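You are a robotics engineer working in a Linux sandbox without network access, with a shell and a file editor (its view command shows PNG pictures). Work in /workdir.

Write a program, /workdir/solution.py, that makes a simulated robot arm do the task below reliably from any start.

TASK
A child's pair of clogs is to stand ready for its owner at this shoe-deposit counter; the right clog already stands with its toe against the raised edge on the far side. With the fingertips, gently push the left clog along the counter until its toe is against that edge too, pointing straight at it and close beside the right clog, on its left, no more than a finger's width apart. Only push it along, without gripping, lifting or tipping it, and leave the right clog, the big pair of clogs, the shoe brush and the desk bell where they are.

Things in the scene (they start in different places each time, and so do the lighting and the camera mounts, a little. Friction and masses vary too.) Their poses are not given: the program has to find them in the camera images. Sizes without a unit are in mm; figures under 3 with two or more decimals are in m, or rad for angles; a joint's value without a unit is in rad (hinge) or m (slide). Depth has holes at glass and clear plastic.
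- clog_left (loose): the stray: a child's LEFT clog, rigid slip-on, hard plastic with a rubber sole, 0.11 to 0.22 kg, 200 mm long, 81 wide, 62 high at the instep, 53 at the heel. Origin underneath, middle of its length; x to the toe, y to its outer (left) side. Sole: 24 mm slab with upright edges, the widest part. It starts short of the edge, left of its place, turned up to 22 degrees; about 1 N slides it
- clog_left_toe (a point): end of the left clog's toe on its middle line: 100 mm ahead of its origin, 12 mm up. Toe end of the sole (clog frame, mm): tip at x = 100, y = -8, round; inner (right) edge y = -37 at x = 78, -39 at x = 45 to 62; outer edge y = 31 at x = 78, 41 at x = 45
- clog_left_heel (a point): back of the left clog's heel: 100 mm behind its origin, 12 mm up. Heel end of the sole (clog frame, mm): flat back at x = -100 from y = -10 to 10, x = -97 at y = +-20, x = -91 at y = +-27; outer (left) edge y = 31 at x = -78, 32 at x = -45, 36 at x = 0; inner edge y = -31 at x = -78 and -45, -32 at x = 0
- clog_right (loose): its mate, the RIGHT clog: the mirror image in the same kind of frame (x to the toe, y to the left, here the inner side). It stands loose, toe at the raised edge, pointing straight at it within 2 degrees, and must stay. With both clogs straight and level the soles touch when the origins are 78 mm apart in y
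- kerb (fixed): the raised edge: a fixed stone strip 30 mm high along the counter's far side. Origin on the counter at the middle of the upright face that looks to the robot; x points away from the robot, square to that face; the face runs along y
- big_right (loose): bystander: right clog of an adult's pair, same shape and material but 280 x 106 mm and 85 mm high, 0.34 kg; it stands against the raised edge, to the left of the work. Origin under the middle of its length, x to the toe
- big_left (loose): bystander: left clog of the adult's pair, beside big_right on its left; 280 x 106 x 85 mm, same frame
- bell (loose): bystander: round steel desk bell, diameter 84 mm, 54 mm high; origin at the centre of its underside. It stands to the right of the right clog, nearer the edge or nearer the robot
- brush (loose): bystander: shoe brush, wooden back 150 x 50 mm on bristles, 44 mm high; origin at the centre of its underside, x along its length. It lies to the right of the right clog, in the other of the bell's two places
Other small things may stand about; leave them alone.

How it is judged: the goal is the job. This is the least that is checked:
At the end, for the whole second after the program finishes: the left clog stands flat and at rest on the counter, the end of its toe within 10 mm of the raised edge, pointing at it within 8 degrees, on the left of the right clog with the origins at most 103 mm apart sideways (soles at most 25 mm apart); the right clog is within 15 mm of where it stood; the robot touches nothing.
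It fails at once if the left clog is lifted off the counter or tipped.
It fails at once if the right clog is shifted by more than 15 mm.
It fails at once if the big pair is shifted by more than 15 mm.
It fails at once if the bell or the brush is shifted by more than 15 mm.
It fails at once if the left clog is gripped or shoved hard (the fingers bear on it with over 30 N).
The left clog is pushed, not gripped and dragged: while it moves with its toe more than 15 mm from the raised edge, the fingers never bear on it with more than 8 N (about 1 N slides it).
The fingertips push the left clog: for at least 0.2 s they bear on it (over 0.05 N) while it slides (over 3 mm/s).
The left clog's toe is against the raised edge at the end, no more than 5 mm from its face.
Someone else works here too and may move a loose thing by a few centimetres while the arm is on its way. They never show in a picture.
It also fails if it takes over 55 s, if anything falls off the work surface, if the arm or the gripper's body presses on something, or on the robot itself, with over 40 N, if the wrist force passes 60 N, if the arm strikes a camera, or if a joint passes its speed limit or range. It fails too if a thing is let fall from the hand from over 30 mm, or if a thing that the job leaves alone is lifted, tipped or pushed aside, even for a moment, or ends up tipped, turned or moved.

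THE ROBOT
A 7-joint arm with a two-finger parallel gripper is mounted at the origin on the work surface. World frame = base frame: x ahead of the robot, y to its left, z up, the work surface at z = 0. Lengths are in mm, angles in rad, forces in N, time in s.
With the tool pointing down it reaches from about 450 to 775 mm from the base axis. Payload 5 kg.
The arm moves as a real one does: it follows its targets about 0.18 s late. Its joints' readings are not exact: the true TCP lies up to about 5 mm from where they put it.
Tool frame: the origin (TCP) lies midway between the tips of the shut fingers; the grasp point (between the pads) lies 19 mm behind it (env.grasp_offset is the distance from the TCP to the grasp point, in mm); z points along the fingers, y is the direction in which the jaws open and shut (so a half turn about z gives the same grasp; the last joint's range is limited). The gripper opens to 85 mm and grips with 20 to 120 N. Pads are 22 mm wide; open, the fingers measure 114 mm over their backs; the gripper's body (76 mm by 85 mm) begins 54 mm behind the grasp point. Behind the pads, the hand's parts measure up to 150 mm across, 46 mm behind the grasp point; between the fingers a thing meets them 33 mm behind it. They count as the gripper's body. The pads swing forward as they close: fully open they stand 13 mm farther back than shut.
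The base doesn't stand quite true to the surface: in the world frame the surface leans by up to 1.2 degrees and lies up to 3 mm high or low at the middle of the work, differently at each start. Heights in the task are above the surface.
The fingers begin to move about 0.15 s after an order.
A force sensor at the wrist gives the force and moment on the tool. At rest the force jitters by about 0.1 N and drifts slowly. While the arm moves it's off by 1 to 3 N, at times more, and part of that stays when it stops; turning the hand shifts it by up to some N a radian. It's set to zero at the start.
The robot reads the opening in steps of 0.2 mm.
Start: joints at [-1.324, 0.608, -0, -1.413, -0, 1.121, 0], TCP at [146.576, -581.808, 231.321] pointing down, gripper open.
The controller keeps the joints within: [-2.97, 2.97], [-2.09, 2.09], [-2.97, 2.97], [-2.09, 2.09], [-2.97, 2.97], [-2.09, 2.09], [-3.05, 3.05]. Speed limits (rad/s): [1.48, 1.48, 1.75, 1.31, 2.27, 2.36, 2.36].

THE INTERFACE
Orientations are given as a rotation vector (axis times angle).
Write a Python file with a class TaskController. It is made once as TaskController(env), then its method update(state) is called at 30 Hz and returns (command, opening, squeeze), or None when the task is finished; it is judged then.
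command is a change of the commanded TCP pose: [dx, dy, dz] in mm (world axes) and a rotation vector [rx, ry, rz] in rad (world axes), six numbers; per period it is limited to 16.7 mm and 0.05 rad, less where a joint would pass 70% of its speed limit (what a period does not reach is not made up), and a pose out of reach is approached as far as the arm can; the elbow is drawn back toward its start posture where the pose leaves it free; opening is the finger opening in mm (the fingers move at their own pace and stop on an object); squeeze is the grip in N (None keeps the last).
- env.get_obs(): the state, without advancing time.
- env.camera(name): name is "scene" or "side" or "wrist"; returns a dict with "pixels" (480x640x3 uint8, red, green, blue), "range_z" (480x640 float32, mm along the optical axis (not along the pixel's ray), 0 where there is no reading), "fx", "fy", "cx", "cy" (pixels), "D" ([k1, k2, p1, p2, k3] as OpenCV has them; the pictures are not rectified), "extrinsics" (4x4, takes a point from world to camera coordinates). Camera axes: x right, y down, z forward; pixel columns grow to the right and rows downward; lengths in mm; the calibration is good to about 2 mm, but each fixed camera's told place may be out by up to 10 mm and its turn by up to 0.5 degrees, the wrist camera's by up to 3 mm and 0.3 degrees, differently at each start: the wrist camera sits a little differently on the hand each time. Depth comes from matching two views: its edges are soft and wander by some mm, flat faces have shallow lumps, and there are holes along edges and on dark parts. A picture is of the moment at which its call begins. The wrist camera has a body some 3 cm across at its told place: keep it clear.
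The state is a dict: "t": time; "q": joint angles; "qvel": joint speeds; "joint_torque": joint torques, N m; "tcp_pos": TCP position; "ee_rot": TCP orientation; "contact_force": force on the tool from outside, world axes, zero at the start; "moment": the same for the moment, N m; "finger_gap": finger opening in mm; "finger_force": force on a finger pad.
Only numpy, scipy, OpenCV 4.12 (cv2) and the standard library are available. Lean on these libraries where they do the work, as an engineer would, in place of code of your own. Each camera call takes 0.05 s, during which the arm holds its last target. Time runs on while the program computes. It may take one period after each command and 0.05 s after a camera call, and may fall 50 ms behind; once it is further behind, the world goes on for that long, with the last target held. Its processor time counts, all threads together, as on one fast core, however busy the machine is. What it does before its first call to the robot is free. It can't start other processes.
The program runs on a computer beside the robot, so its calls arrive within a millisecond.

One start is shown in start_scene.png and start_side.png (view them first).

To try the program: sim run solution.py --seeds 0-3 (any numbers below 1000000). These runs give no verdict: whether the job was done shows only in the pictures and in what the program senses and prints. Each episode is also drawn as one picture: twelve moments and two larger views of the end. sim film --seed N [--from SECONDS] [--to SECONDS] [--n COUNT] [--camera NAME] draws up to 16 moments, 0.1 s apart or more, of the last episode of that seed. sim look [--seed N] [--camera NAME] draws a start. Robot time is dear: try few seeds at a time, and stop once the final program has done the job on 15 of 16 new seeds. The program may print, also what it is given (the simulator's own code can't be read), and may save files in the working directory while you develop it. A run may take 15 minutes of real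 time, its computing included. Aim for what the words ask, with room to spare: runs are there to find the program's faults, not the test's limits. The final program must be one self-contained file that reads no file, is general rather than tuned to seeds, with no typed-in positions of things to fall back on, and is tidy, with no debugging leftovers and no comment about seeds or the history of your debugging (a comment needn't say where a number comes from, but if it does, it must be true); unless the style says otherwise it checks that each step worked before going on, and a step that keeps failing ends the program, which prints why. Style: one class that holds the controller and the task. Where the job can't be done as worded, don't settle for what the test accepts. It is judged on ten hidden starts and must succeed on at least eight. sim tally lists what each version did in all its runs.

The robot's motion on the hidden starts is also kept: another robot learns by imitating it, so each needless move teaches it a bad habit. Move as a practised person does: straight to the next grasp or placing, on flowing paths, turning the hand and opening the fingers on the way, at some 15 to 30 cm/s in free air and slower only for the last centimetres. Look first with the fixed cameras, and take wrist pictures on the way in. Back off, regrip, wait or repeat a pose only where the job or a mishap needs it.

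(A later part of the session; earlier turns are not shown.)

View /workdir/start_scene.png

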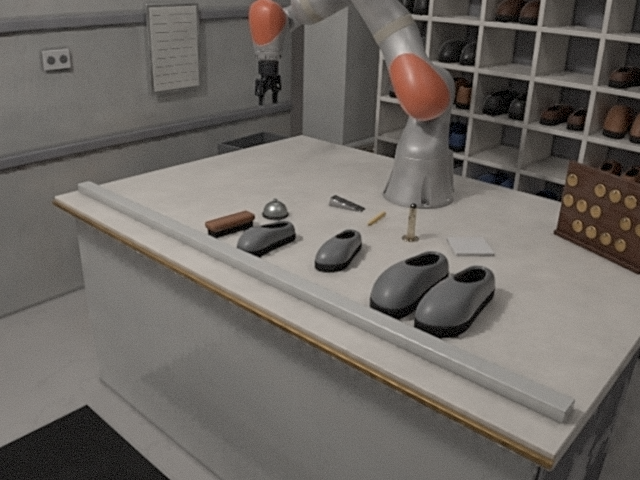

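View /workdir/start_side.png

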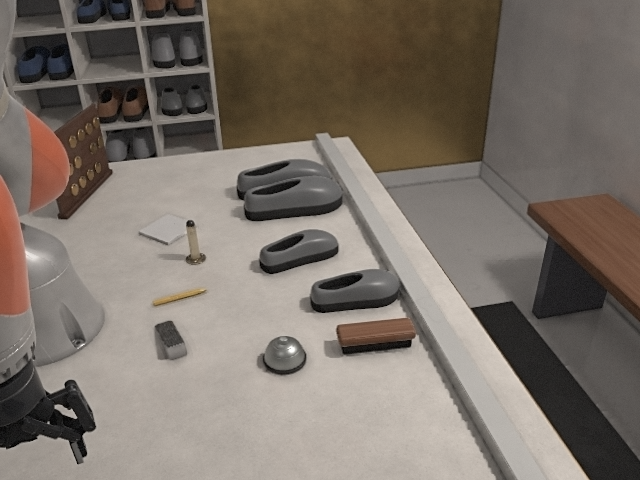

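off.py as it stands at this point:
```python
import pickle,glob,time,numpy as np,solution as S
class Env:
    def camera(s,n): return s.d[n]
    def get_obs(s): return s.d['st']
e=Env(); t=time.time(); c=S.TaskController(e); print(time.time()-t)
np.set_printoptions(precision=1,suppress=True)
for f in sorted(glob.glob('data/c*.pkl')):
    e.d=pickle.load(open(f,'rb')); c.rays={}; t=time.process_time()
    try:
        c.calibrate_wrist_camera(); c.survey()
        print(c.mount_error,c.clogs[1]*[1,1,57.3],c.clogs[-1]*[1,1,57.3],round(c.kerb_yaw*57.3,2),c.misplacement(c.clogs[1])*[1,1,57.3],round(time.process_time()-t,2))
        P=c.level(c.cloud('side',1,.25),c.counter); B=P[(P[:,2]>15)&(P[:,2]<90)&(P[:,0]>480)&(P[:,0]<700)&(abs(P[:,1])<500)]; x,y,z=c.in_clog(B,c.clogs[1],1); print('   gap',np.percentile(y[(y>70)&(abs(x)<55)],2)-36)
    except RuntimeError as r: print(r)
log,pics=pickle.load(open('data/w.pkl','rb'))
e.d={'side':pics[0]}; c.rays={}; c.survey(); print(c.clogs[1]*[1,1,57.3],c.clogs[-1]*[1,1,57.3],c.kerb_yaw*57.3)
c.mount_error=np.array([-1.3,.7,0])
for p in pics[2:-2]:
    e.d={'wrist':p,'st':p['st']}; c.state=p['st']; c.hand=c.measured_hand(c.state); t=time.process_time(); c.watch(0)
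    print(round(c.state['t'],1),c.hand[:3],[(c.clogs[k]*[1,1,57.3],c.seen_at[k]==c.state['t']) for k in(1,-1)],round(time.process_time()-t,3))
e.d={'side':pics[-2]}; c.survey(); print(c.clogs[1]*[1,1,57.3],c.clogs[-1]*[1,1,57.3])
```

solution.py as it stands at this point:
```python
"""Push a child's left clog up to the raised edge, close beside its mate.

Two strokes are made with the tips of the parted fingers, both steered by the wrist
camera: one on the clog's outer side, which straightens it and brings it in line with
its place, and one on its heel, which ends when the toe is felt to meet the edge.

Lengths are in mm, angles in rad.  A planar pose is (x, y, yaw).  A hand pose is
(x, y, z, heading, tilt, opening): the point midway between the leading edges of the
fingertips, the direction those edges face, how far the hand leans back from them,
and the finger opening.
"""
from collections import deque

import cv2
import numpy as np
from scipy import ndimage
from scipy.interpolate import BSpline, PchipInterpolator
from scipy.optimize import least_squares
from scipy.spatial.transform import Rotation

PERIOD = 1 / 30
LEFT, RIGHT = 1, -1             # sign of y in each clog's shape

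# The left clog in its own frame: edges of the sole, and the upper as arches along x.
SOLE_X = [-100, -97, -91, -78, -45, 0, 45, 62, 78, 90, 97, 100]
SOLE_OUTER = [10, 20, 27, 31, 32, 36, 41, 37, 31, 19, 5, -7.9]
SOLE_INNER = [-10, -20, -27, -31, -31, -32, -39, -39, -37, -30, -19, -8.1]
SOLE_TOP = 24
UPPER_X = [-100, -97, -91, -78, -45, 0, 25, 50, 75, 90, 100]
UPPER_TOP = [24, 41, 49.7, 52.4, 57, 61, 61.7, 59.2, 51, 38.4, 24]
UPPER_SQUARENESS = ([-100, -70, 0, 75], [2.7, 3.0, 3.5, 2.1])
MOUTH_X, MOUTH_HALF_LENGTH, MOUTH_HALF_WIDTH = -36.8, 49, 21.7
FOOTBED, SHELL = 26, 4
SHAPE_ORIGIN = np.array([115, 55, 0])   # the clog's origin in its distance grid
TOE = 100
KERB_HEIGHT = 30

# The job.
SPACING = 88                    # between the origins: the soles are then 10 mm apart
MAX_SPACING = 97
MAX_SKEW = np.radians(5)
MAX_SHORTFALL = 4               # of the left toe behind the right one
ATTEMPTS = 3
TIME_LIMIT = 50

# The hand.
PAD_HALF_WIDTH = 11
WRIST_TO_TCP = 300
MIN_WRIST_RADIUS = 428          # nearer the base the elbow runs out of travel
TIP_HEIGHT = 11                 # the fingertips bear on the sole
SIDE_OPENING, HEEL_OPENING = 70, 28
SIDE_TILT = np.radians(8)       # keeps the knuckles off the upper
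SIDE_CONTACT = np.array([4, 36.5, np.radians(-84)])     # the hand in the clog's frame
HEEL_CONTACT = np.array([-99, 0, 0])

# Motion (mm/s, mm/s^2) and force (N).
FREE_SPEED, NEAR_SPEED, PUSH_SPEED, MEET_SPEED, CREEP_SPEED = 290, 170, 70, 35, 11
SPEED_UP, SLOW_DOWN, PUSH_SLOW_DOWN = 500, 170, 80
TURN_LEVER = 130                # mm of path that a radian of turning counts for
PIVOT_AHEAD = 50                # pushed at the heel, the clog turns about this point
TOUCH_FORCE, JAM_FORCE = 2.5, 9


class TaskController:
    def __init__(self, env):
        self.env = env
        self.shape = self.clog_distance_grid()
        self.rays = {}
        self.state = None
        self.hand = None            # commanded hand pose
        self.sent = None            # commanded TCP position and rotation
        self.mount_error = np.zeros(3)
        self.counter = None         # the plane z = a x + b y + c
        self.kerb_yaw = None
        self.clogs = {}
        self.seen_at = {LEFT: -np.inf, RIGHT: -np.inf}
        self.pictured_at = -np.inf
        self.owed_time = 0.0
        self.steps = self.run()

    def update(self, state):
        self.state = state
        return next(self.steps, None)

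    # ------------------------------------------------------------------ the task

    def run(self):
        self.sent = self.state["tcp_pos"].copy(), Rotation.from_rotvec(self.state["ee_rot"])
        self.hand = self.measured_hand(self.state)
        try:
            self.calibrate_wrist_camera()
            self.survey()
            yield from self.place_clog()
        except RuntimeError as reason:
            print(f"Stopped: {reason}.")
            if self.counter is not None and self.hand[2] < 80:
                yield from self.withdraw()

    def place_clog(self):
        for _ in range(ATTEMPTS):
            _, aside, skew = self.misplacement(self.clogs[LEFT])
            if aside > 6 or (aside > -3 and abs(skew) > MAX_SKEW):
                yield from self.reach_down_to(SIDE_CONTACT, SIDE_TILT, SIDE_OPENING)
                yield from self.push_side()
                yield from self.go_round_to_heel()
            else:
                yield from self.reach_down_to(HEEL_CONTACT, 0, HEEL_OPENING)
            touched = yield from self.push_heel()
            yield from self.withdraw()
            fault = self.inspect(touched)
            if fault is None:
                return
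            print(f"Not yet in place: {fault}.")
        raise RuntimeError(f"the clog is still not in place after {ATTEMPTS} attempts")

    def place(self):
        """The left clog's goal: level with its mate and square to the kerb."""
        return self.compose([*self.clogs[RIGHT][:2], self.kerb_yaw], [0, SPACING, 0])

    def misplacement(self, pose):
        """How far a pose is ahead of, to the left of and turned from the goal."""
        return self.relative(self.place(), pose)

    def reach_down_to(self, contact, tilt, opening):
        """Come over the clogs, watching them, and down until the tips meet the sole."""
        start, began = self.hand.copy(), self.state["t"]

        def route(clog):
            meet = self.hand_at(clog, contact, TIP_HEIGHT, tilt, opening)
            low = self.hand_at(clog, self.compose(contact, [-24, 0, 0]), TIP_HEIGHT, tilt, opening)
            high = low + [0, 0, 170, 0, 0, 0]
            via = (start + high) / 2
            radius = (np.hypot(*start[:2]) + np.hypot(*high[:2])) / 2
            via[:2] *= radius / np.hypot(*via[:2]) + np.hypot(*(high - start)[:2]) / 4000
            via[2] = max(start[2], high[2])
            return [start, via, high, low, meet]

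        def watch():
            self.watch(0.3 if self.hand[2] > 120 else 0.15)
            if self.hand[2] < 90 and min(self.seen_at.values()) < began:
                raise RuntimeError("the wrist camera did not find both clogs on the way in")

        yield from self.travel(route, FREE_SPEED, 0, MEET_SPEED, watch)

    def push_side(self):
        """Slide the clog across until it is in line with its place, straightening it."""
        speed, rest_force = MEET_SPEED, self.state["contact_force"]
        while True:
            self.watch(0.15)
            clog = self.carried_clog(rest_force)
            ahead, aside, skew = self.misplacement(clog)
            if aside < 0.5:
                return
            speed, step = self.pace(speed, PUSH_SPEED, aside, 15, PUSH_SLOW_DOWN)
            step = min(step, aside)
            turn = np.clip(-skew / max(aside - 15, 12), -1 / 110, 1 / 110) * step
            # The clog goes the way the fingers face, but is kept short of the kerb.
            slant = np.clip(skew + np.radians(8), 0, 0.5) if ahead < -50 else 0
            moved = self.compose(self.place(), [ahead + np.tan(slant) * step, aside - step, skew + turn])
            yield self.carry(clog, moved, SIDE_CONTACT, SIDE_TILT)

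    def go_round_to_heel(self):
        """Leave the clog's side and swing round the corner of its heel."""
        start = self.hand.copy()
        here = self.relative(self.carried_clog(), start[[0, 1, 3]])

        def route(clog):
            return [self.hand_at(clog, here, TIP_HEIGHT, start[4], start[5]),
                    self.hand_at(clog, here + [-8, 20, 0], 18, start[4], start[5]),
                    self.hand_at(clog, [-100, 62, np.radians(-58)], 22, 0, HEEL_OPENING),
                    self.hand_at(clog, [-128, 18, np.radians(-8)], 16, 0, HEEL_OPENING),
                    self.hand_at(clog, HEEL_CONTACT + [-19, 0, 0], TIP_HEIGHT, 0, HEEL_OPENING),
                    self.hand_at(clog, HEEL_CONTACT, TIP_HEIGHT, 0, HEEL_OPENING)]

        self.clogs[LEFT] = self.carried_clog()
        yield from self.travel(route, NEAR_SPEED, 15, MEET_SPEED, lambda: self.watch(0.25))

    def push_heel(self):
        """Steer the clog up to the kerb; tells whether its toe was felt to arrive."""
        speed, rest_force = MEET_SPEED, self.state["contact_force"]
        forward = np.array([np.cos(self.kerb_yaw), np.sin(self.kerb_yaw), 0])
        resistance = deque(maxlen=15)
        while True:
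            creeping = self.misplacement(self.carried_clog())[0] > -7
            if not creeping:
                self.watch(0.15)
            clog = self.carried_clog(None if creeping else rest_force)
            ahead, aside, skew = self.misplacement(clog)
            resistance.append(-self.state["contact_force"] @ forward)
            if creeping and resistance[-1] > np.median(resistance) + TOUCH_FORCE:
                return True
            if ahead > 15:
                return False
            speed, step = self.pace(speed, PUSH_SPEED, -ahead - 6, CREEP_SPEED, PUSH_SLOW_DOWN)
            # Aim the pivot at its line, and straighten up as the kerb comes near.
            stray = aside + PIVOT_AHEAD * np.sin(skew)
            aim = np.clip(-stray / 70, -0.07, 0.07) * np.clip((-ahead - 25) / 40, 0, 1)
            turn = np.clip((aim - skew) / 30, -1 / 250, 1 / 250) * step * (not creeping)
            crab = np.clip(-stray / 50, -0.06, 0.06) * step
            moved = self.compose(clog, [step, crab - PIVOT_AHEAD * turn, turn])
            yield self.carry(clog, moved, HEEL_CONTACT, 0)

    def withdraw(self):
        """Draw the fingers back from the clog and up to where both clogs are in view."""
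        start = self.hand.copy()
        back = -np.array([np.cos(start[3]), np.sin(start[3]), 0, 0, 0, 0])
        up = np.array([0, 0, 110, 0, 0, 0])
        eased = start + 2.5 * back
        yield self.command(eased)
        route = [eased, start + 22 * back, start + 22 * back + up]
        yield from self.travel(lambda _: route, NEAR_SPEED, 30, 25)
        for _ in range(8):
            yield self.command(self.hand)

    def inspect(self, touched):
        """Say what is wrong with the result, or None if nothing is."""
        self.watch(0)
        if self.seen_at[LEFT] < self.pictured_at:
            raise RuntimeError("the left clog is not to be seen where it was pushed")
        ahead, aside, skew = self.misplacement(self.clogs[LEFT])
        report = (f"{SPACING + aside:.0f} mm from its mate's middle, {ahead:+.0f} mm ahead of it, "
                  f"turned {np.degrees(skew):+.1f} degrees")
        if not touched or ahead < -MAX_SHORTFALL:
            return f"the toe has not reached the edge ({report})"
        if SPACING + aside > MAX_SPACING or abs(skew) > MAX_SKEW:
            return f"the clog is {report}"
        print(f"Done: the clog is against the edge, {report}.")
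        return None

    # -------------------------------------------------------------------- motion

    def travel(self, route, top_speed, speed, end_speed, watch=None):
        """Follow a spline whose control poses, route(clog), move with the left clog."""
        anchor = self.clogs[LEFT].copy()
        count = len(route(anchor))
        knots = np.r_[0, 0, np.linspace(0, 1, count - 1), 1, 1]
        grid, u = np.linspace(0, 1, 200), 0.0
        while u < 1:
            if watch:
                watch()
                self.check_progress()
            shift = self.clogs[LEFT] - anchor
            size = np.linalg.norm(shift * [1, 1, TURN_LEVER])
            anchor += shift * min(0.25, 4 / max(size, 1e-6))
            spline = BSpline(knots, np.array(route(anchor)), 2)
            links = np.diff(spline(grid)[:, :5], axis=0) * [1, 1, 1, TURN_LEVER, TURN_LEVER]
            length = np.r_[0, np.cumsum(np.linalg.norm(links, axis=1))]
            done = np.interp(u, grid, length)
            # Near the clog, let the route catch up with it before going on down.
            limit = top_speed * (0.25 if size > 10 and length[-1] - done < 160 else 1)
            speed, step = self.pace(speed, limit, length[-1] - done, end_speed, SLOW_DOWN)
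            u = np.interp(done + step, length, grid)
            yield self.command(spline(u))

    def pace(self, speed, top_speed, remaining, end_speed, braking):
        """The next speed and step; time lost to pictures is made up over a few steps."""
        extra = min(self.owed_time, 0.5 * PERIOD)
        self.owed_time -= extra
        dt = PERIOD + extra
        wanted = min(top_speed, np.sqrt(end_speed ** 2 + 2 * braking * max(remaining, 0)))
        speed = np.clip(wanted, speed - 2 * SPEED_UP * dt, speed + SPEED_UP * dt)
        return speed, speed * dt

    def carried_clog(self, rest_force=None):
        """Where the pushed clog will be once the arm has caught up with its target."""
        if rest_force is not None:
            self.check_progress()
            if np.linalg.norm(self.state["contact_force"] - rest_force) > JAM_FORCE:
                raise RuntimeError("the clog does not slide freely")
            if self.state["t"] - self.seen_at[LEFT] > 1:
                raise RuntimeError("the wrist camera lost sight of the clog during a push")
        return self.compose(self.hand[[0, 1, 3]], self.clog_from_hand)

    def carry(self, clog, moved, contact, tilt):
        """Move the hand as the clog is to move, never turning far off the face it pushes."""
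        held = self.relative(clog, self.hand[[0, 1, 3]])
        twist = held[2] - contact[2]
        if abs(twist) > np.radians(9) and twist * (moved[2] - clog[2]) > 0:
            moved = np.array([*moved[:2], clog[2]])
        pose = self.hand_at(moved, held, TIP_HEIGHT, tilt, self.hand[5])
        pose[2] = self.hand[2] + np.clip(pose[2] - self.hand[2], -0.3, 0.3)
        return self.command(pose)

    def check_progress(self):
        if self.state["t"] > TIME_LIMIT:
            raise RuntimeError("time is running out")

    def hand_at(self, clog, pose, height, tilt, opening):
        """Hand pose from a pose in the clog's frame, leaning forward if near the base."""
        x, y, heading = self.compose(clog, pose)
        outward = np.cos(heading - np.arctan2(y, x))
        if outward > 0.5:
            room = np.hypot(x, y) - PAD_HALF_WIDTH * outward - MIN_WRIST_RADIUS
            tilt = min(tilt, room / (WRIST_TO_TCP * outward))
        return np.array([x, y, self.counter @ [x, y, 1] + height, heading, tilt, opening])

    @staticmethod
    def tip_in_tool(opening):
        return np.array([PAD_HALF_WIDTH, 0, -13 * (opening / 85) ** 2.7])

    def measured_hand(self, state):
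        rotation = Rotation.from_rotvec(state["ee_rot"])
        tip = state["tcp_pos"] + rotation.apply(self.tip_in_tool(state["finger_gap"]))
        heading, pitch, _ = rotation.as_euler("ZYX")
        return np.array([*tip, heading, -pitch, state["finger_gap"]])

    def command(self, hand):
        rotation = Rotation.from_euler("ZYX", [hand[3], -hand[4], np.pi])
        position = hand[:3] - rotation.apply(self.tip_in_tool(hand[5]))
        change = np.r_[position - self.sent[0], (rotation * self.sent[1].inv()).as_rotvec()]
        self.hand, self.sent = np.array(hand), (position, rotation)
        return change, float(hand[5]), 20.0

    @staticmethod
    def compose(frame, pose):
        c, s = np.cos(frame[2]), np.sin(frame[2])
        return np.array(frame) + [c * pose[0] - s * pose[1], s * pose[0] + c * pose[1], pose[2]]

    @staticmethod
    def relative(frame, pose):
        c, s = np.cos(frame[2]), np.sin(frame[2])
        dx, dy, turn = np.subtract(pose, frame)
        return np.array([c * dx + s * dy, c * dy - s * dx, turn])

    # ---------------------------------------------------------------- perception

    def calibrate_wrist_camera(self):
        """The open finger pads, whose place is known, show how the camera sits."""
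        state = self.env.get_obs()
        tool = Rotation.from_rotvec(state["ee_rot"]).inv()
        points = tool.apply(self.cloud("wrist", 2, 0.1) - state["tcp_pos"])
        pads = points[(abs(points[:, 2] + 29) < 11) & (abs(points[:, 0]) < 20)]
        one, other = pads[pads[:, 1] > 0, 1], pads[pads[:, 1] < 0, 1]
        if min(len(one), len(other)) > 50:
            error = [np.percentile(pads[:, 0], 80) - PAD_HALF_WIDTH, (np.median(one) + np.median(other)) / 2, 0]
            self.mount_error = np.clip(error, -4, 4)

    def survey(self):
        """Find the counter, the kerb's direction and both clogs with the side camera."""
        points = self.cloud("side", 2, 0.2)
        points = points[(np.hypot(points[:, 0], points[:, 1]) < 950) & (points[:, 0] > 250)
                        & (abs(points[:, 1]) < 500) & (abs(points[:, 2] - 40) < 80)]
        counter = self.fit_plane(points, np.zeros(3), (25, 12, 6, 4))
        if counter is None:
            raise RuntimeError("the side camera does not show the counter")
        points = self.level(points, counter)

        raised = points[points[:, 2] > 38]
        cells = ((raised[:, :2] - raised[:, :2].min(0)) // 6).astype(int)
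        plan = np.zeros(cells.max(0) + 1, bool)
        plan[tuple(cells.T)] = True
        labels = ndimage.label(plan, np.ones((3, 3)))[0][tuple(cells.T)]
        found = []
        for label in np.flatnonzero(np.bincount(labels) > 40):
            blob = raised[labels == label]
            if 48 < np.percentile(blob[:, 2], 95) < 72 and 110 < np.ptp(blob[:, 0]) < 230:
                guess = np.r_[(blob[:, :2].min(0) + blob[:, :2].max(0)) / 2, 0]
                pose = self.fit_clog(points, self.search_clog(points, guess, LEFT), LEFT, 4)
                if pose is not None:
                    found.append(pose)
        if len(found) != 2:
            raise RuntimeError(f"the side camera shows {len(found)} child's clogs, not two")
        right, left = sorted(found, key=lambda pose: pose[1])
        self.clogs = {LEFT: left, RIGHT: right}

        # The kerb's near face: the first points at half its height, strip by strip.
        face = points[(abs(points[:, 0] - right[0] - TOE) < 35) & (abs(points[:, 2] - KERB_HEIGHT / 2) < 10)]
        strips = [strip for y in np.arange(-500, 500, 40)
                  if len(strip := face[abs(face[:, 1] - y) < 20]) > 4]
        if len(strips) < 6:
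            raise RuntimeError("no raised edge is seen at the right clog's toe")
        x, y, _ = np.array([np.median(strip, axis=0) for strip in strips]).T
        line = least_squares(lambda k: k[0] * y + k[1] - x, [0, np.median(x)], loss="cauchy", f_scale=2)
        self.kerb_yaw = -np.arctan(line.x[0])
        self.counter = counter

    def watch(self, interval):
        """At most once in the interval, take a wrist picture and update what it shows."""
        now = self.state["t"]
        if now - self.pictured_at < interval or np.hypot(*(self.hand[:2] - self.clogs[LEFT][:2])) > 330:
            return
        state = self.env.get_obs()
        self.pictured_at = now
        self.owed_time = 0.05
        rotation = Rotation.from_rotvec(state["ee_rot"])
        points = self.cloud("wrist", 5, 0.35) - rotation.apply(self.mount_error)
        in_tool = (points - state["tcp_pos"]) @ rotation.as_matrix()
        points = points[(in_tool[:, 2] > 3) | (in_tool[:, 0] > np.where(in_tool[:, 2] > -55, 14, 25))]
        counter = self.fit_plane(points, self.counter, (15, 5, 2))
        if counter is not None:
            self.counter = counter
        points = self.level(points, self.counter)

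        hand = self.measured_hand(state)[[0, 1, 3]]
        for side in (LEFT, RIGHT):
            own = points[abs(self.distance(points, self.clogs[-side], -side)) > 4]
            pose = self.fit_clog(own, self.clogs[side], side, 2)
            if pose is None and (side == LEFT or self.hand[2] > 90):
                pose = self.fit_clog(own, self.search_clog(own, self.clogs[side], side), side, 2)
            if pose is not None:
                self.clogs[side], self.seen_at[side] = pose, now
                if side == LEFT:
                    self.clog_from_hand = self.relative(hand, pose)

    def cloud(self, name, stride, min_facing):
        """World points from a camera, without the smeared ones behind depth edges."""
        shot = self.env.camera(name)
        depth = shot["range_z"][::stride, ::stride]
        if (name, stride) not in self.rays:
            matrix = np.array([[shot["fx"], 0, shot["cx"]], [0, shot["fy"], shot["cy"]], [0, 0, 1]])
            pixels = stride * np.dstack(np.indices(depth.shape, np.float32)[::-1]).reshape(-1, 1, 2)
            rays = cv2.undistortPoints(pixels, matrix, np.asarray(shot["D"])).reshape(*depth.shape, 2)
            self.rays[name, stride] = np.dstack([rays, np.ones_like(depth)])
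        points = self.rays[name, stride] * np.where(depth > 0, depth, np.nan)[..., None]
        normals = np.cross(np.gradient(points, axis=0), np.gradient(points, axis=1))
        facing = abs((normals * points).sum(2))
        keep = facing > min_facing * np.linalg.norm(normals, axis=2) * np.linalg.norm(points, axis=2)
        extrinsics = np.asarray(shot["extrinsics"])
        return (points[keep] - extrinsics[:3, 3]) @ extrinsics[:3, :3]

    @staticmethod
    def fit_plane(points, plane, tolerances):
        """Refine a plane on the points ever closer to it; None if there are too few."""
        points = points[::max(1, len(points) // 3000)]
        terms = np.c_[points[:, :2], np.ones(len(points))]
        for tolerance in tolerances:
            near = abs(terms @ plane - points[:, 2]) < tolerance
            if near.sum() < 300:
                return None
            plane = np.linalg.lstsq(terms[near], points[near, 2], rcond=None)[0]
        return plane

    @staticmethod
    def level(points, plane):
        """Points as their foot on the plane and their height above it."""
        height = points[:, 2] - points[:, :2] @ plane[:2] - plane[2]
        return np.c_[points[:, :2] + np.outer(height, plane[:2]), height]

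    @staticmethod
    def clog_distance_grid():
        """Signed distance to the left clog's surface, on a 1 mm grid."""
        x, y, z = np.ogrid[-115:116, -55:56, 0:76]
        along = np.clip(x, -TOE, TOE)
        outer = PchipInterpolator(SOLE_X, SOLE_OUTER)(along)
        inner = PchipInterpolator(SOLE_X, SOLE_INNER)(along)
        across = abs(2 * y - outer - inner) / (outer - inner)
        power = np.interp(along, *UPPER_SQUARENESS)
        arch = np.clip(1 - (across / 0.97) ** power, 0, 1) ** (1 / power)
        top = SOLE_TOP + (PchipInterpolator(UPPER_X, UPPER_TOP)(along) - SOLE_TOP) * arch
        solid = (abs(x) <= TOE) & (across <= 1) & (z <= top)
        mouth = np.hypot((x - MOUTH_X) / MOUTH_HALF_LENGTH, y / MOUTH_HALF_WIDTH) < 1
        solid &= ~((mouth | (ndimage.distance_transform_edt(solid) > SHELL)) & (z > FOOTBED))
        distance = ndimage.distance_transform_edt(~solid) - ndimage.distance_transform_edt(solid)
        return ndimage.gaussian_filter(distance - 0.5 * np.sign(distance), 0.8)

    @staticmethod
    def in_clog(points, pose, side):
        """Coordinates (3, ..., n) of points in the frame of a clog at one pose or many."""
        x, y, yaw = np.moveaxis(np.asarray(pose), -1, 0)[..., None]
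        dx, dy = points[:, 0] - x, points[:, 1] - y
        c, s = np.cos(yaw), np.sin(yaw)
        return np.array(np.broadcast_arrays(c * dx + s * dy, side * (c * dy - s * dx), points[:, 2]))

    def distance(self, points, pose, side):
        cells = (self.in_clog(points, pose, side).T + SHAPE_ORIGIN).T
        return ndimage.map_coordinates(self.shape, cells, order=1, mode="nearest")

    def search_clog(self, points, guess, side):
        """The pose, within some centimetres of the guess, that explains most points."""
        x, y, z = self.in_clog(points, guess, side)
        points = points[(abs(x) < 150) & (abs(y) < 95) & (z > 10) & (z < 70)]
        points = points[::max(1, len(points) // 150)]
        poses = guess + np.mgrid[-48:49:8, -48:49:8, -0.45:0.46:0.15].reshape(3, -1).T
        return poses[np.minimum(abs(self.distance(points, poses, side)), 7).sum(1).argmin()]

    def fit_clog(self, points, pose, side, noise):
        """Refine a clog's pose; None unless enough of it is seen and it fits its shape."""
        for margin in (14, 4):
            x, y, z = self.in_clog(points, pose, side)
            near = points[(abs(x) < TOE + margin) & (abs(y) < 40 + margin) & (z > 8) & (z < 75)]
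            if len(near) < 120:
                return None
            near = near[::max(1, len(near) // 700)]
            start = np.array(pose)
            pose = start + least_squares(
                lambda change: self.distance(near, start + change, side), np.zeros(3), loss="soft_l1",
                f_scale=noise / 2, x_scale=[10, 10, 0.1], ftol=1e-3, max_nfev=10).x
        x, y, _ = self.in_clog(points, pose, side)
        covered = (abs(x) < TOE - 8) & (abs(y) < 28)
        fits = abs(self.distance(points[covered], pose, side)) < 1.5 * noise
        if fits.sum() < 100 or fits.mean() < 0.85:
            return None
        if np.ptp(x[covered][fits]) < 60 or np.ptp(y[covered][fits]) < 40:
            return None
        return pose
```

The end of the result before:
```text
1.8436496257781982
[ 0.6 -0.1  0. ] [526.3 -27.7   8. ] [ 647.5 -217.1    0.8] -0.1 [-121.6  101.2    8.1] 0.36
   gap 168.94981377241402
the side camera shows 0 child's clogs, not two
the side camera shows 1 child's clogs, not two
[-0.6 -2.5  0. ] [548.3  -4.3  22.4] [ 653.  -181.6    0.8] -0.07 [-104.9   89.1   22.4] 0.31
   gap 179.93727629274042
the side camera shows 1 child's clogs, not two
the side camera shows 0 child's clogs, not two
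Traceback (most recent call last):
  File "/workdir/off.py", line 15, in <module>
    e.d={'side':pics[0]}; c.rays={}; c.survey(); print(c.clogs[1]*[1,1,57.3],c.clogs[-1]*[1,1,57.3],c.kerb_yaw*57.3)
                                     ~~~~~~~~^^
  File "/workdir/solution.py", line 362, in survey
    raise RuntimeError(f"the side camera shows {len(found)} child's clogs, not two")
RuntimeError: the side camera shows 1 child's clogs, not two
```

```bash
cd /workdir; cat > off2.py <<'E'
import pickle,glob,time,numpy as np,solution as S,cv2
class Env:
    def camera(s,n): return s.d[n]
    def get_obs(s): return s.d['st']
e=Env(); c=S.TaskController(e)
np.set_printoptions(precision=1,suppress=True)
f0=c.fit_clog; ims=[]
def fit(points,pose,side,noise):
    r=f0(points,pose,side,40)
    if r is None: print('  none',pose); return r
    x,y,z=c.in_clog(points,r,side); m=(abs(x)<92)&(abs(y)<28); d=c.distance(points[m],r,side)
    print('  ',pose*[1,1,57.3],r*[1,1,57.3],m.sum(),np.percentile(abs(d),[50,75,85,95]),np.percentile(z[m],95))
    im=np.zeros((300,400,3),np.uint8); im[cv2.resize(c.shape[145].T,(444,304))[:300,:400]<0]=(90,50,0); m=(abs(x-30)<20)&(abs(y+5)<48)&(z>0)&(z<74); im[(z[m]*4).astype(int),((y[m]+55)*4).astype(int)]=255; ims.append(cv2.dilate(im[::-1],np.ones((2,2))))
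    return r
c.fit_clog=fit
for f in sorted(glob.glob('data/c*.pkl')):
    e.d=pickle.load(open(f,'rb')); c.rays={}; print(f)
    try: c.survey(); print(c.kerb_yaw*57.3)
    except RuntimeError as r: print(r)
cv2.imwrite('a.png',np.vstack([np.hstack(ims[i:i+4]) for i in (0,4)]))
E
python3 off2.py
```

View /workdir/a.png

```text
data/c0_896.pkl
   [529.2 -30.6   8.6] [526.3 -27.9   8.1] 324 [1.1 3.7 5.3 8.6] 59.14680611868673
   [ 644.8 -218.8   -0. ] [ 653.1 -217.2    1.8] 536 [ 1.4  4.5  6.1 11.6] 59.23676130605689
-0.09273606001103456
data/c1_894.pkl
   [530.9  51.9   8.6] [530.3  55.2  13.6] 276 [ 1.8  4.6  6.  10.9] 57.902667977901196
   [ 667.4 -114.3   -0. ] [ 672.5 -111.3    0.3] 391 [ 2.3  6.2  8.7 13.2] 60.524393857659675
-0.01892399386620431
data/c2_890.pkl
   [568.7 100.4  25.8] [569.1 103.4  23.2] 241 [ 1.3  4.1  6.1 10.1] 59.233592661023806
   [649.  -75.2  -0. ] [656.8 -74.3  -0.8] 429 [ 2.5  5.4  8.6 13.1] 59.506544910971094
0.28226361037208264
data/c3_893.pkl
   [549.2  -1.6  25.8] [548.2  -4.4  22.4] 231 [1.4 3.7 4.8 7.1] 63.00309208623718
   [ 651.  -181.5   -0. ] [ 657.4 -181.8    1.7] 420 [ 1.3  4.1  6.  10.3] 59.788682851105584
-0.11100216277060244
data/c4_1415.pkl
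   [529.2 -78.4  17.2] [527.9 -80.5  19.9] 360 [ 1.9  4.8  6.2 10.8] 59.57631678742593
   [ 654.3 -228.1   -0. ] [ 661.6 -231.     1.5] 529 [ 1.2  4.1  6.1 10.4] 59.601860274491536
0.4161423889354811
data/c5_1412.pkl
   [538.7  75.8  25.8] [537.3  75.3  28.9] 290 [1.9 5.  6.7 9.9] 59.79821984666975
   [ 681.3 -121.2   -0. ] [ 685.5 -118.5    1.4] 472 [ 3.   6.6 10.1 16. ] 58.18795504488412
0.15224928833412454
```

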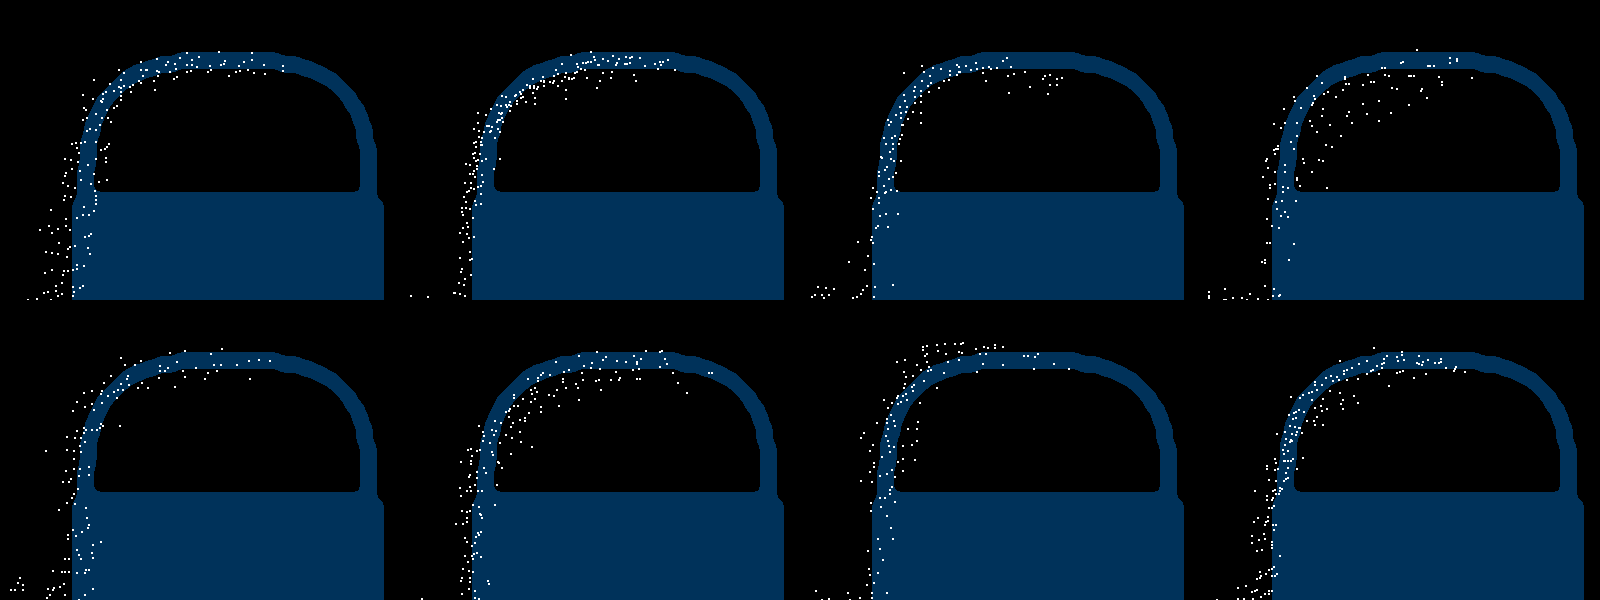

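```bash
cd /workdir; python3 - <<'E'
s=open('solution.py').read()
a=s.index("        found = []"); b=s.index("        # The kerb's near face")
s=s[:a]+'''        blobs = [raised[labels == label] for label in np.flatnonzero(np.bincount(labels) > 40)]
        middles = [(blob.min(0) + blob.max(0)) / 2 for blob in blobs
                   if 51 < np.percentile(blob[:, 2], 95) < 72 and 110 < np.ptp(blob[:, 0]) < 230]
        if len(middles) < 2:
            raise RuntimeError("the side camera does not show both of the child's clogs")
        for side, middle in zip((LEFT, RIGHT), sorted(middles, key=lambda middle: -middle[1])):
            guess = self.search_clog(points, np.r_[middle[:2], 0], side)
            self.clogs[side] = self.fit_clog(points, guess, side, 9)
            if self.clogs[side] is None:
                raise RuntimeError("what the side camera shows does not have a clog's shape")

'''+s[b:]
s=s.replace("        face = points[(abs(points[:, 0] - right[0] - TOE) < 35)","        toe = self.clogs[RIGHT][0] + TOE\n        face = points[(abs(points[:, 0] - toe) < 35)")
open('solution.py','w').write(s)
E
OMP_NUM_THREADS=1 python3 off.py
cat > dbg_tail.py <<'E'

import pickle, os, time
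_B=TaskController
class TaskController(_B):
    def __init__(s,env):
        super().__init__(env); s.log=[]; s.shots=[]; s.phase=''; s.wl=[]
        class E:
            def get_obs(_): return env.get_obs()
            def camera(_,n):
                st=env.get_obs(); c=env.camera(n); s.shots.append((n,st,c)); return c
        s.env=E()
    def watch(s,i):
        n=len(s.shots); t=time.process_time(); super().watch(i)
        if len(s.shots)>n: s.wl.append((s.state['t'],s.phase,s.measured_hand(s.state),s.clogs[1].copy(),s.seen_at[1]==s.pictured_at,s.clogs[-1].copy(),s.seen_at[-1]==s.pictured_at,s.misplacement(s.clogs[1]),s.counter.copy(),time.process_time()-t))
    def update(s,st):
        r=super().update(st)
        g=s.steps; names=[]
        while g is not None and g.gi_frame is not None: names.append(g.gi_code.co_name); g=g.gi_yieldfrom
        s.phase=names[2] if len(names)>2 else ''
        s.log.append((st,s.phase,s.hand.copy(),s.sent[0].copy(),r))
        if r is None:
            tag='%d_%d'%(time.time()*10%1e6,os.getpid()); print('tag',tag,'kerb %.2f'%np.degrees(s.kerb_yaw or 0),s.mount_error.round(1))
            w=[x for x in s.wl if x[4]]; wr=[x for x in s.wl if x[6]]
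            if w:
              f=lambda p:(p*[1,1,57.3]).round(1)
              print('first',f(w[0][7]),'L',f(w[0][3]),'R',f(wr[0][5]),f(wr[-1][5]))
              for ph in('reach_down_to','push_side','go_round_to_heel','push_heel'):
                x=[x for x in s.wl if x[1]==ph]; l=[y for y in s.log if y[1]==ph]
                if x: print(' ',ph,'t %.1f'%l[-1][0]['t'],'seen %d/%d'%(sum(y[4] for y in x),len(x)),f(x[-1][7]),'dF %.1f'%max(np.linalg.norm(y[0]['contact_force']-l[0][0]['contact_force']) for y in l))
            print('q4 %.3f'%min(y[0]['q'][3] for y in s.log),'drift',(st['tcp_pos']-s.sent[0]).round(1))
            s.env.camera('side'); s.env.camera('scene')
            for n,_,c in s.shots: c['pixels']=cv2.imencode('.jpg',c['pixels'][...,::-1])[1]
            pickle.dump((s.log,s.wl,s.shots),open('data/r%s.pkl'%tag,'wb'))
        return r
E
cat > show.py <<'E'
import pickle,sys,numpy as np,glob
np.set_printoptions(precision=1,suppress=True,linewidth=200)
log,wl,shots=pickle.load(open('data/r%s.pkl'%sys.argv[1],'rb'))
k=np.array([1,1,57.3])
for t,ph,h,L,sl,R,sr,m,cn,dt in wl: print('%.2f'%t,ph[:9],h*[1,1,1,57.3,57.3,1],L*k,int(sl),R*k,int(sr),m*k,'h%.1f'%(h[2]-cn@[h[0],h[1],1]),'%.0fms'%(dt*1e3))
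if len(sys.argv)>2:
  for st,ph,h,p,r in log:
    if float(sys.argv[2])<st['t']<float(sys.argv[3]): print('%.2f'%st['t'],ph[:9],st['tcp_pos'],p,st['contact_force'])
E
cat solution.py dbg_tail.py > dbg.py; sim run dbg.py --seeds 0
```

```text
1.3220148086547852
[ 0.6 -0.1  0. ] [526.2 -27.7   8. ] [ 650.6 -216.1    1.2] -0.1 [-124.7  100.2    8.1] 0.23
   gap 168.95336773906286
[-1.8 -0.4  0. ] [529.9  55.4  13.5] [ 659.2 -109.    -0.5] -0.02 [-129.4   76.3   13.5] 0.23
   gap 197.27317875929884
[-1.2  0.5  0. ] [569.2 103.5  23.2] [653.3 -71.9   0. ] 0.29 [-83.2  87.8  22.9] 0.24
   gap 191.45367067015636
[-0.6 -2.5  0. ] [548.3  -4.3  22.4] [ 654.9 -180.1    1.8] -0.11 [-106.9   87.6   22.5] 0.27
   gap 180.29041902985009
[2.6 0.6 0. ] [527.7 -80.4  19.8] [ 659.4 -229.5    1.3] 0.41 [-130.6   62.1   19.4] 0.23
   gap 210.78911182029395
[ 0.7 -0.   0. ] [537.2  75.3  28.9] [ 659.  -115.9    0.7] 0.13 [-121.4  103.4   28.8] 0.25
   gap 164.22665074553925
[569.3 104.7  24.5] [654.3 -72.1  -0.5] 0.26010076891098377
0.7 [ 171.3 -568.   243.7] [(array([569.3, 104.7,  24.5]), False), (array([654.3, -72.1,  -0.5]), False)] 0.0
1.4 [ 265.  -464.   241.2] [(array([569.3, 104.7,  24.5]), False), (array([654.3, -72.1,  -0.5]), False)] 0.0
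2.2 [ 395.9 -317.8  237.6] [(array([569.3, 104.7,  24.5]), False), (array([654.3, -72.1,  -0.5]), False)] 0.0
2.9 [ 510.1 -189.5  234.5] [(array([569.3, 104.7,  24.5]), False), (array([654. , -70.2,   0.8]), True)] 0.115
4.0 [ 561.9 -130.9  233. ] [(array([573.4, 108.3,  24.5]), True), (array([654. , -70.2,   0.8]), False)] 0.131
6.3 [561.9 -40.8 176.3] [(array([573.3, 106.4,  23.4]), True), (array([655. , -68.4,   0.1]), True)] 0.05
8.6 [561.6  51.1 139. ] [(array([571.1, 105.4,  24.3]), True), (array([652.7, -66.1,   2.4]), True)] 0.065
10.9 [ 600. -109.  119.] [(array([571.1, 105.4,  24.3]), False), (array([662.5, -69.1,   2. ]), True)] 0.031
13.2 [569.7 -50.  118.1] [(array([570. , 106.5,  25.1]), True), (array([650.2, -67. ,   0.7]), True)] 0.055
15.6 [479.7   0.  118.1] [(array([570.9, 105. ,  23.4]), True), (array([650.2, -67. ,   0.7]), False)] 0.091
17.9 [563.  -91.5 118.9] [(array([570.9, 105. ,  23.4]), False), (array([650.5, -66.7,   1.1]), True)] 0.072
18.8 [563.6 -90.2 118.6] [(array([570.9, 105. ,  23.4]), False), (array([650.2, -66.6,   1.2]), True)] 0.083
seed 0: ran (1.5 s)
  peaks (forces smoothed over 0.04 s; joint_speed as a share of its limit): {'wrist_N': 0.03, 'joint_speed': 0.0}
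  printed:
    Stopped: what the side camera shows does not have a clog's shape.
    tag 165888_3330 kerb 0.00 [-1.2  0.5  0. ]
    q4 -1.413 drift [0. 0. 0.]
1 run
Traceback (most recent call last):
  File "/workdir/off.py", line 20, in <module>
    e.d={'side':pics[-2]}; c.survey(); print(c.clogs[1]*[1,1,57.3],c.clogs[-1]*[1,1,57.3])
                           ~~~~~~~~^^
  File "/workdir/solution.py", line 357, in survey
    raise RuntimeError("the side camera does not show both of the child's clogs")
RuntimeError: the side camera does not show both of the child's clogs
```

```bash
cd /workdir; python3 - <<'E'
s=open('solution.py').read()
a=s.index("            self.clogs[side] = self.fit_clog(points, guess, side, 9)"); b=s.index("        # The kerb's near face")
s=s[:a]+'''            self.clogs[side] = self.fit_clog(points, guess, side)

'''+s[b:]
a=s.index("    def fit_clog")
s=s[:a]+'''    def fit_clog(self, points, start, side):
        """Refine a clog's pose on the points about it, leaving out any kerb at its toe."""
        x, y, z = self.in_clog(points, start, side)
        near = points[(abs(x) < TOE + 12) & (abs(y) < 52) & (z > 8) & (z < 75)
                      & ((x < TOE - 20) | (z > KERB_HEIGHT + 6))]
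        if len(near) < 100:
            return start
        near = near[::1 + len(near) // 700]
        nudges = np.diag([0.5, 0.5, 0.005])

        def slopes(change):
            ends = self.distance(near, start + change + np.array([nudges, -nudges]), side)
            return (ends[0] - ends[1]).T / (2 * nudges.diagonal())

        return start + least_squares(
            lambda change: self.distance(near, start + change, side), np.zeros(3), slopes,
            loss="soft_l1", f_scale=1.5, x_scale=[10, 10, 0.1], ftol=1e-3, max_nfev=12).x

    def is_clog(self, points, pose, side):
        """Whether enough of a clog is seen at this pose, with the shape it should have."""
        x, y, _ = self.in_clog(points, pose, side)
        covered = np.flatnonzero((abs(x) < TOE - 8) & (abs(y) < 28))
        fitting = covered[abs(self.distance(points[covered], pose, side)) < 3]
        return (len(fitting) > max(100, 0.85 * len(covered))
                and np.ptp(x[fitting]) > 60 and np.ptp(y[fitting]) > 40)
'''
a=s.index("        hand = self.measured_hand(state)[[0, 1, 3]]"); b=s.index("    def cloud")
s=s[:a]+'''        for side in (LEFT, RIGHT):
            pose = self.track_clog(points, side)
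            if pose is not None:
                self.clogs[side], self.seen_at[side] = pose, now
        if self.seen_at[LEFT] == now:
            self.clog_from_hand = self.relative(self.measured_hand(state)[[0, 1, 3]], self.clogs[LEFT])

    def track_clog(self, points, side):
        """A clog's pose: where it last was or, if it was moved, nearby.  None if unseen."""
        last = self.clogs[side]
        x, y, _ = self.in_clog(points, last, side)
        points = points[(abs(x) < 160) & (abs(y) < 100)]
        x, y, _ = self.in_clog(points, self.clogs[-side], -side)
        points = points[(abs(x) > TOE + 4) | (abs(y) > 43)]
        if (points[:, 2] > 40).sum() < 120:
            return None
        pose = self.fit_clog(points, last, side)
        if not self.is_clog(points, pose, side):
            pose = self.fit_clog(points, self.search_clog(points, last, side), side)
        return pose if self.is_clog(points, pose, side) else None

'''+s[b:]
s=s.replace("points = points[::max(1, len(points) // 150)]","points = points[::1 + len(points) // 80]")
s=s.replace("np.mgrid[-48:49:8, -48:49:8, -0.45:0.46:0.15]","np.mgrid[-50:51:10, -48:49:8, -0.45:0.46:0.15]")
s=s.replace('self.cloud("wrist", 5, 0.35)','self.cloud("wrist", 6, 0.35)')
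s=s.replace("        self.pictured_at = -np.inf\n","        self.clog_from_hand = None  # the left clog's pose in the hand's frame, as last seen\n        self.pictured_at = -np.inf\n")
open('solution.py','w').write(s)
E
sed -i '$d' off.py; OMP_NUM_THREADS=1 python3 off.py;  OMP_NUM_THREADS=1 python3 -m cProfile -s cumtime off.py | grep -E "solution|least_sq|map_coo"
cat solution.py dbg_tail.py > dbg.py; sim run dbg.py --seeds 0
```

```text
1.2101092338562012
[ 0.6 -0.1  0. ] [527.2 -27.8   7.9] [ 643.8 -215.2    0.5] -0.1 [-117.    99.2    8. ] 0.15
   gap 169.19568401857993
[-1.8 -0.4  0. ] [530.4  55.5  13.7] [ 652.  -108.5   -1.4] -0.02 [-121.7   75.9   13.7] 0.12
   gap 197.1315787773329
[-1.2  0.5  0. ] [569.8 103.5  22.9] [647.  -71.3  -0.5] 0.32 [-76.3  87.2  22.6] 0.12
   gap 190.1486172962552
[-0.6 -2.5  0. ] [548.5  -4.3  22.4] [ 649.7 -179.8    1. ] -0.0 [-101.2   87.5   22.4] 0.12
   gap 179.97925436995618
[2.6 0.6 0. ] [527.7 -80.2  19.5] [ 654.1 -229.1    0.8] 0.4 [-125.4   61.7   19.1] 0.12
   gap 209.61965603658095
[ 0.7 -0.   0. ] [537.1  75.1  28.7] [ 652.4 -115.3    0.1] 0.16 [-114.8  102.7   28.5] 0.12
   gap 164.11755984923906
[569.7 104.6  24.7] [647.  -71.2  -0.4] 0.2691521217796903
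0.7 [ 171.3 -568.   243.7] [(array([569.7, 104.6,  24.7]), False), (array([647. , -71.2,  -0.4]), False)] 0.0
1.4 [ 265.  -464.   241.2] [(array([569.7, 104.6,  24.7]), False), (array([647. , -71.2,  -0.4]), False)] 0.0
2.2 [ 395.9 -317.8  237.6] [(array([569.7, 104.6,  24.7]), False), (array([647. , -71.2,  -0.4]), False)] 0.0
2.9 [ 510.1 -189.5  234.5] [(array([569.7, 104.6,  24.7]), False), (array([653.6, -68.5,  -0.7]), True)] 0.023
4.0 [ 561.9 -130.9  233. ] [(array([573.8, 108.4,  24.4]), True), (array([652.6, -68.6,   3.3]), True)] 0.029
6.3 [561.9 -40.8 176.3] [(array([573.1, 106.4,  23.4]), True), (array([650.5, -67.4,   1.4]), True)] 0.021
8.6 [561.6  51.1 139. ] [(array([571. , 105.4,  24.5]), True), (array([650. , -68.4,   0.5]), True)] 0.025
10.9 [ 600. -109.  119.] [(array([571. , 105.4,  24.5]), False), (array([649.7, -68.4,   1.5]), True)] 0.011
13.2 [569.7 -50.  118.1] [(array([570.9, 106.7,  25.5]), True), (array([649.9, -66.9,   0.9]), True)] 0.016
15.6 [479.7   0.  118.1] [(array([571.1, 104.6,  22.9]), True), (array([649.9, -66.9,   0.9]), False)] 0.047
17.9 [563.  -91.5 118.9] [(array([571.1, 104.6,  22.9]), False), (array([650.3, -66.6,   1.2]), True)] 0.015
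18.8 [563.6 -90.2 118.6] [(array([571.1, 104.6,  22.9]), False), (array([650.4, -66.5,   1. ]), True)] 0.013
        1    0.002    0.002    1.023    1.023 solution.py:65(__init__)
        1    0.021    0.021    1.022    1.022 solution.py:447(clog_distance_grid)
       28    0.212    0.008    0.970    0.035 solution.py:413(cloud)
        7    0.025    0.004    0.827    0.118 solution.py:339(survey)
        1    0.000    0.000    0.682    0.682 solution.py:1(<module>)
      369    0.010    0.000    0.563    0.002 solution.py:472(distance)
      369    0.005    0.000    0.479    0.001 _interpolation.py:374(map_coordinates)
       15    0.004    0.000    0.387    0.026 solution.py:476(search_clog)
       36    0.004    0.000    0.365    0.010 least_squares.py:266(least_squares)
       29    0.005    0.000    0.340    0.012 solution.py:484(fit_clog)
       12    0.007    0.001    0.277    0.023 solution.py:375(watch)
       18    0.005    0.000    0.229    0.013 solution.py:399(track_clog)
      458    0.001    0.000    0.193    0.000 least_squares.py:262(__call__)
        6    0.012    0.002    0.170    0.028 solution.py:328(calibrate_wrist_camera)
      163    0.007    0.000    0.136    0.001 solution.py:494(slopes)
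      483    0.056    0.000    0.099    0.000 solution.py:464(in_clog)
       22    0.029    0.001    0.086    0.004 solution.py:441(level)
      163    0.001    0.000    0.055    0.000 solution.py:499(<lambda>)
       16    0.011    0.001    0.028    0.002 solution.py:429(fit_plane)
      414    0.007    0.000    0.025    0.000 least_squares.py:234(loss_function)
       28    0.003    0.000    0.018    0.001 solution.py:502(is_clog)
      326    0.014    0.000    0.014    0.000 least_squares.py:195(soft_l1)
       17    0.002    0.000    0.003    0.000 solution.py:302(measured_hand)
       36    0.000    0.000    0.003    0.000 least_squares.py:102(prepare_bounds)
       36    0.001    0.000    0.002    0.000 least_squares.py:137(check_x_scale)
        1    0.000    0.000    0.002    0.002 least_squares.py:1(<module>)
      132    0.001    0.000    0.001    0.000 solution.py:371(<lambda>)
       88    0.001    0.000    0.001    0.000 least_squares.py:204(cauchy)
        6    0.000    0.000    0.000    0.000 solution.py:121(misplacement)
       36    0.000    0.000    0.000    0.000 least_squares.py:226(construct_loss_function)
       36    0.000    0.000    0.000    0.000 least_squares.py:113(check_tolerance)
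        6    0.000    0.000    0.000    0.000 solution.py:117(place)
      108    0.000    0.000    0.000    0.000 least_squares.py:103(<genexpr>)
       11    0.000    0.000    0.000    0.000 solution.py:320(relative)
       17    0.000    0.000    0.000    0.000 solution.py:298(tip_in_tool)
        6    0.000    0.000    0.000    0.000 solution.py:315(compose)
      108    0.000    0.000    0.000    0.000 least_squares.py:114(check)
       65    0.000    0.000    0.000    0.000 least_squares.py:257(__init__)
        1    0.000    0.000    0.000    0.000 solution.py:64(TaskController)
       14    0.000    0.000    0.000    0.000 solution.py:359(<lambda>)
       36    0.000    0.000    0.000    0.000 least_squares.py:922(_dummy_hess)
        7    0.000    0.000    0.000    0.000 least_squares.py:167(check_jac_sparsity)
        1    0.000    0.000    0.000    0.000 least_squares.py:255(_WrapArgsKwargs)
        1    0.000    0.000    0.000    0.000 _exceptions.py:52(_UFuncBinaryResolutionError)
seed 0: ran (1.5 s)
  peaks (forces smoothed over 0.04 s; joint_speed as a share of its limit): {'wrist_N': 0.03, 'joint_speed': 0.0}
  printed:
    Stopped: no raised edge is seen at the right clog's toe.
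    tag 166199_3484 kerb 0.00 [-1.2  0.5  0. ]
    q4 -1.413 drift [0. 0. 0.]
1 run
```

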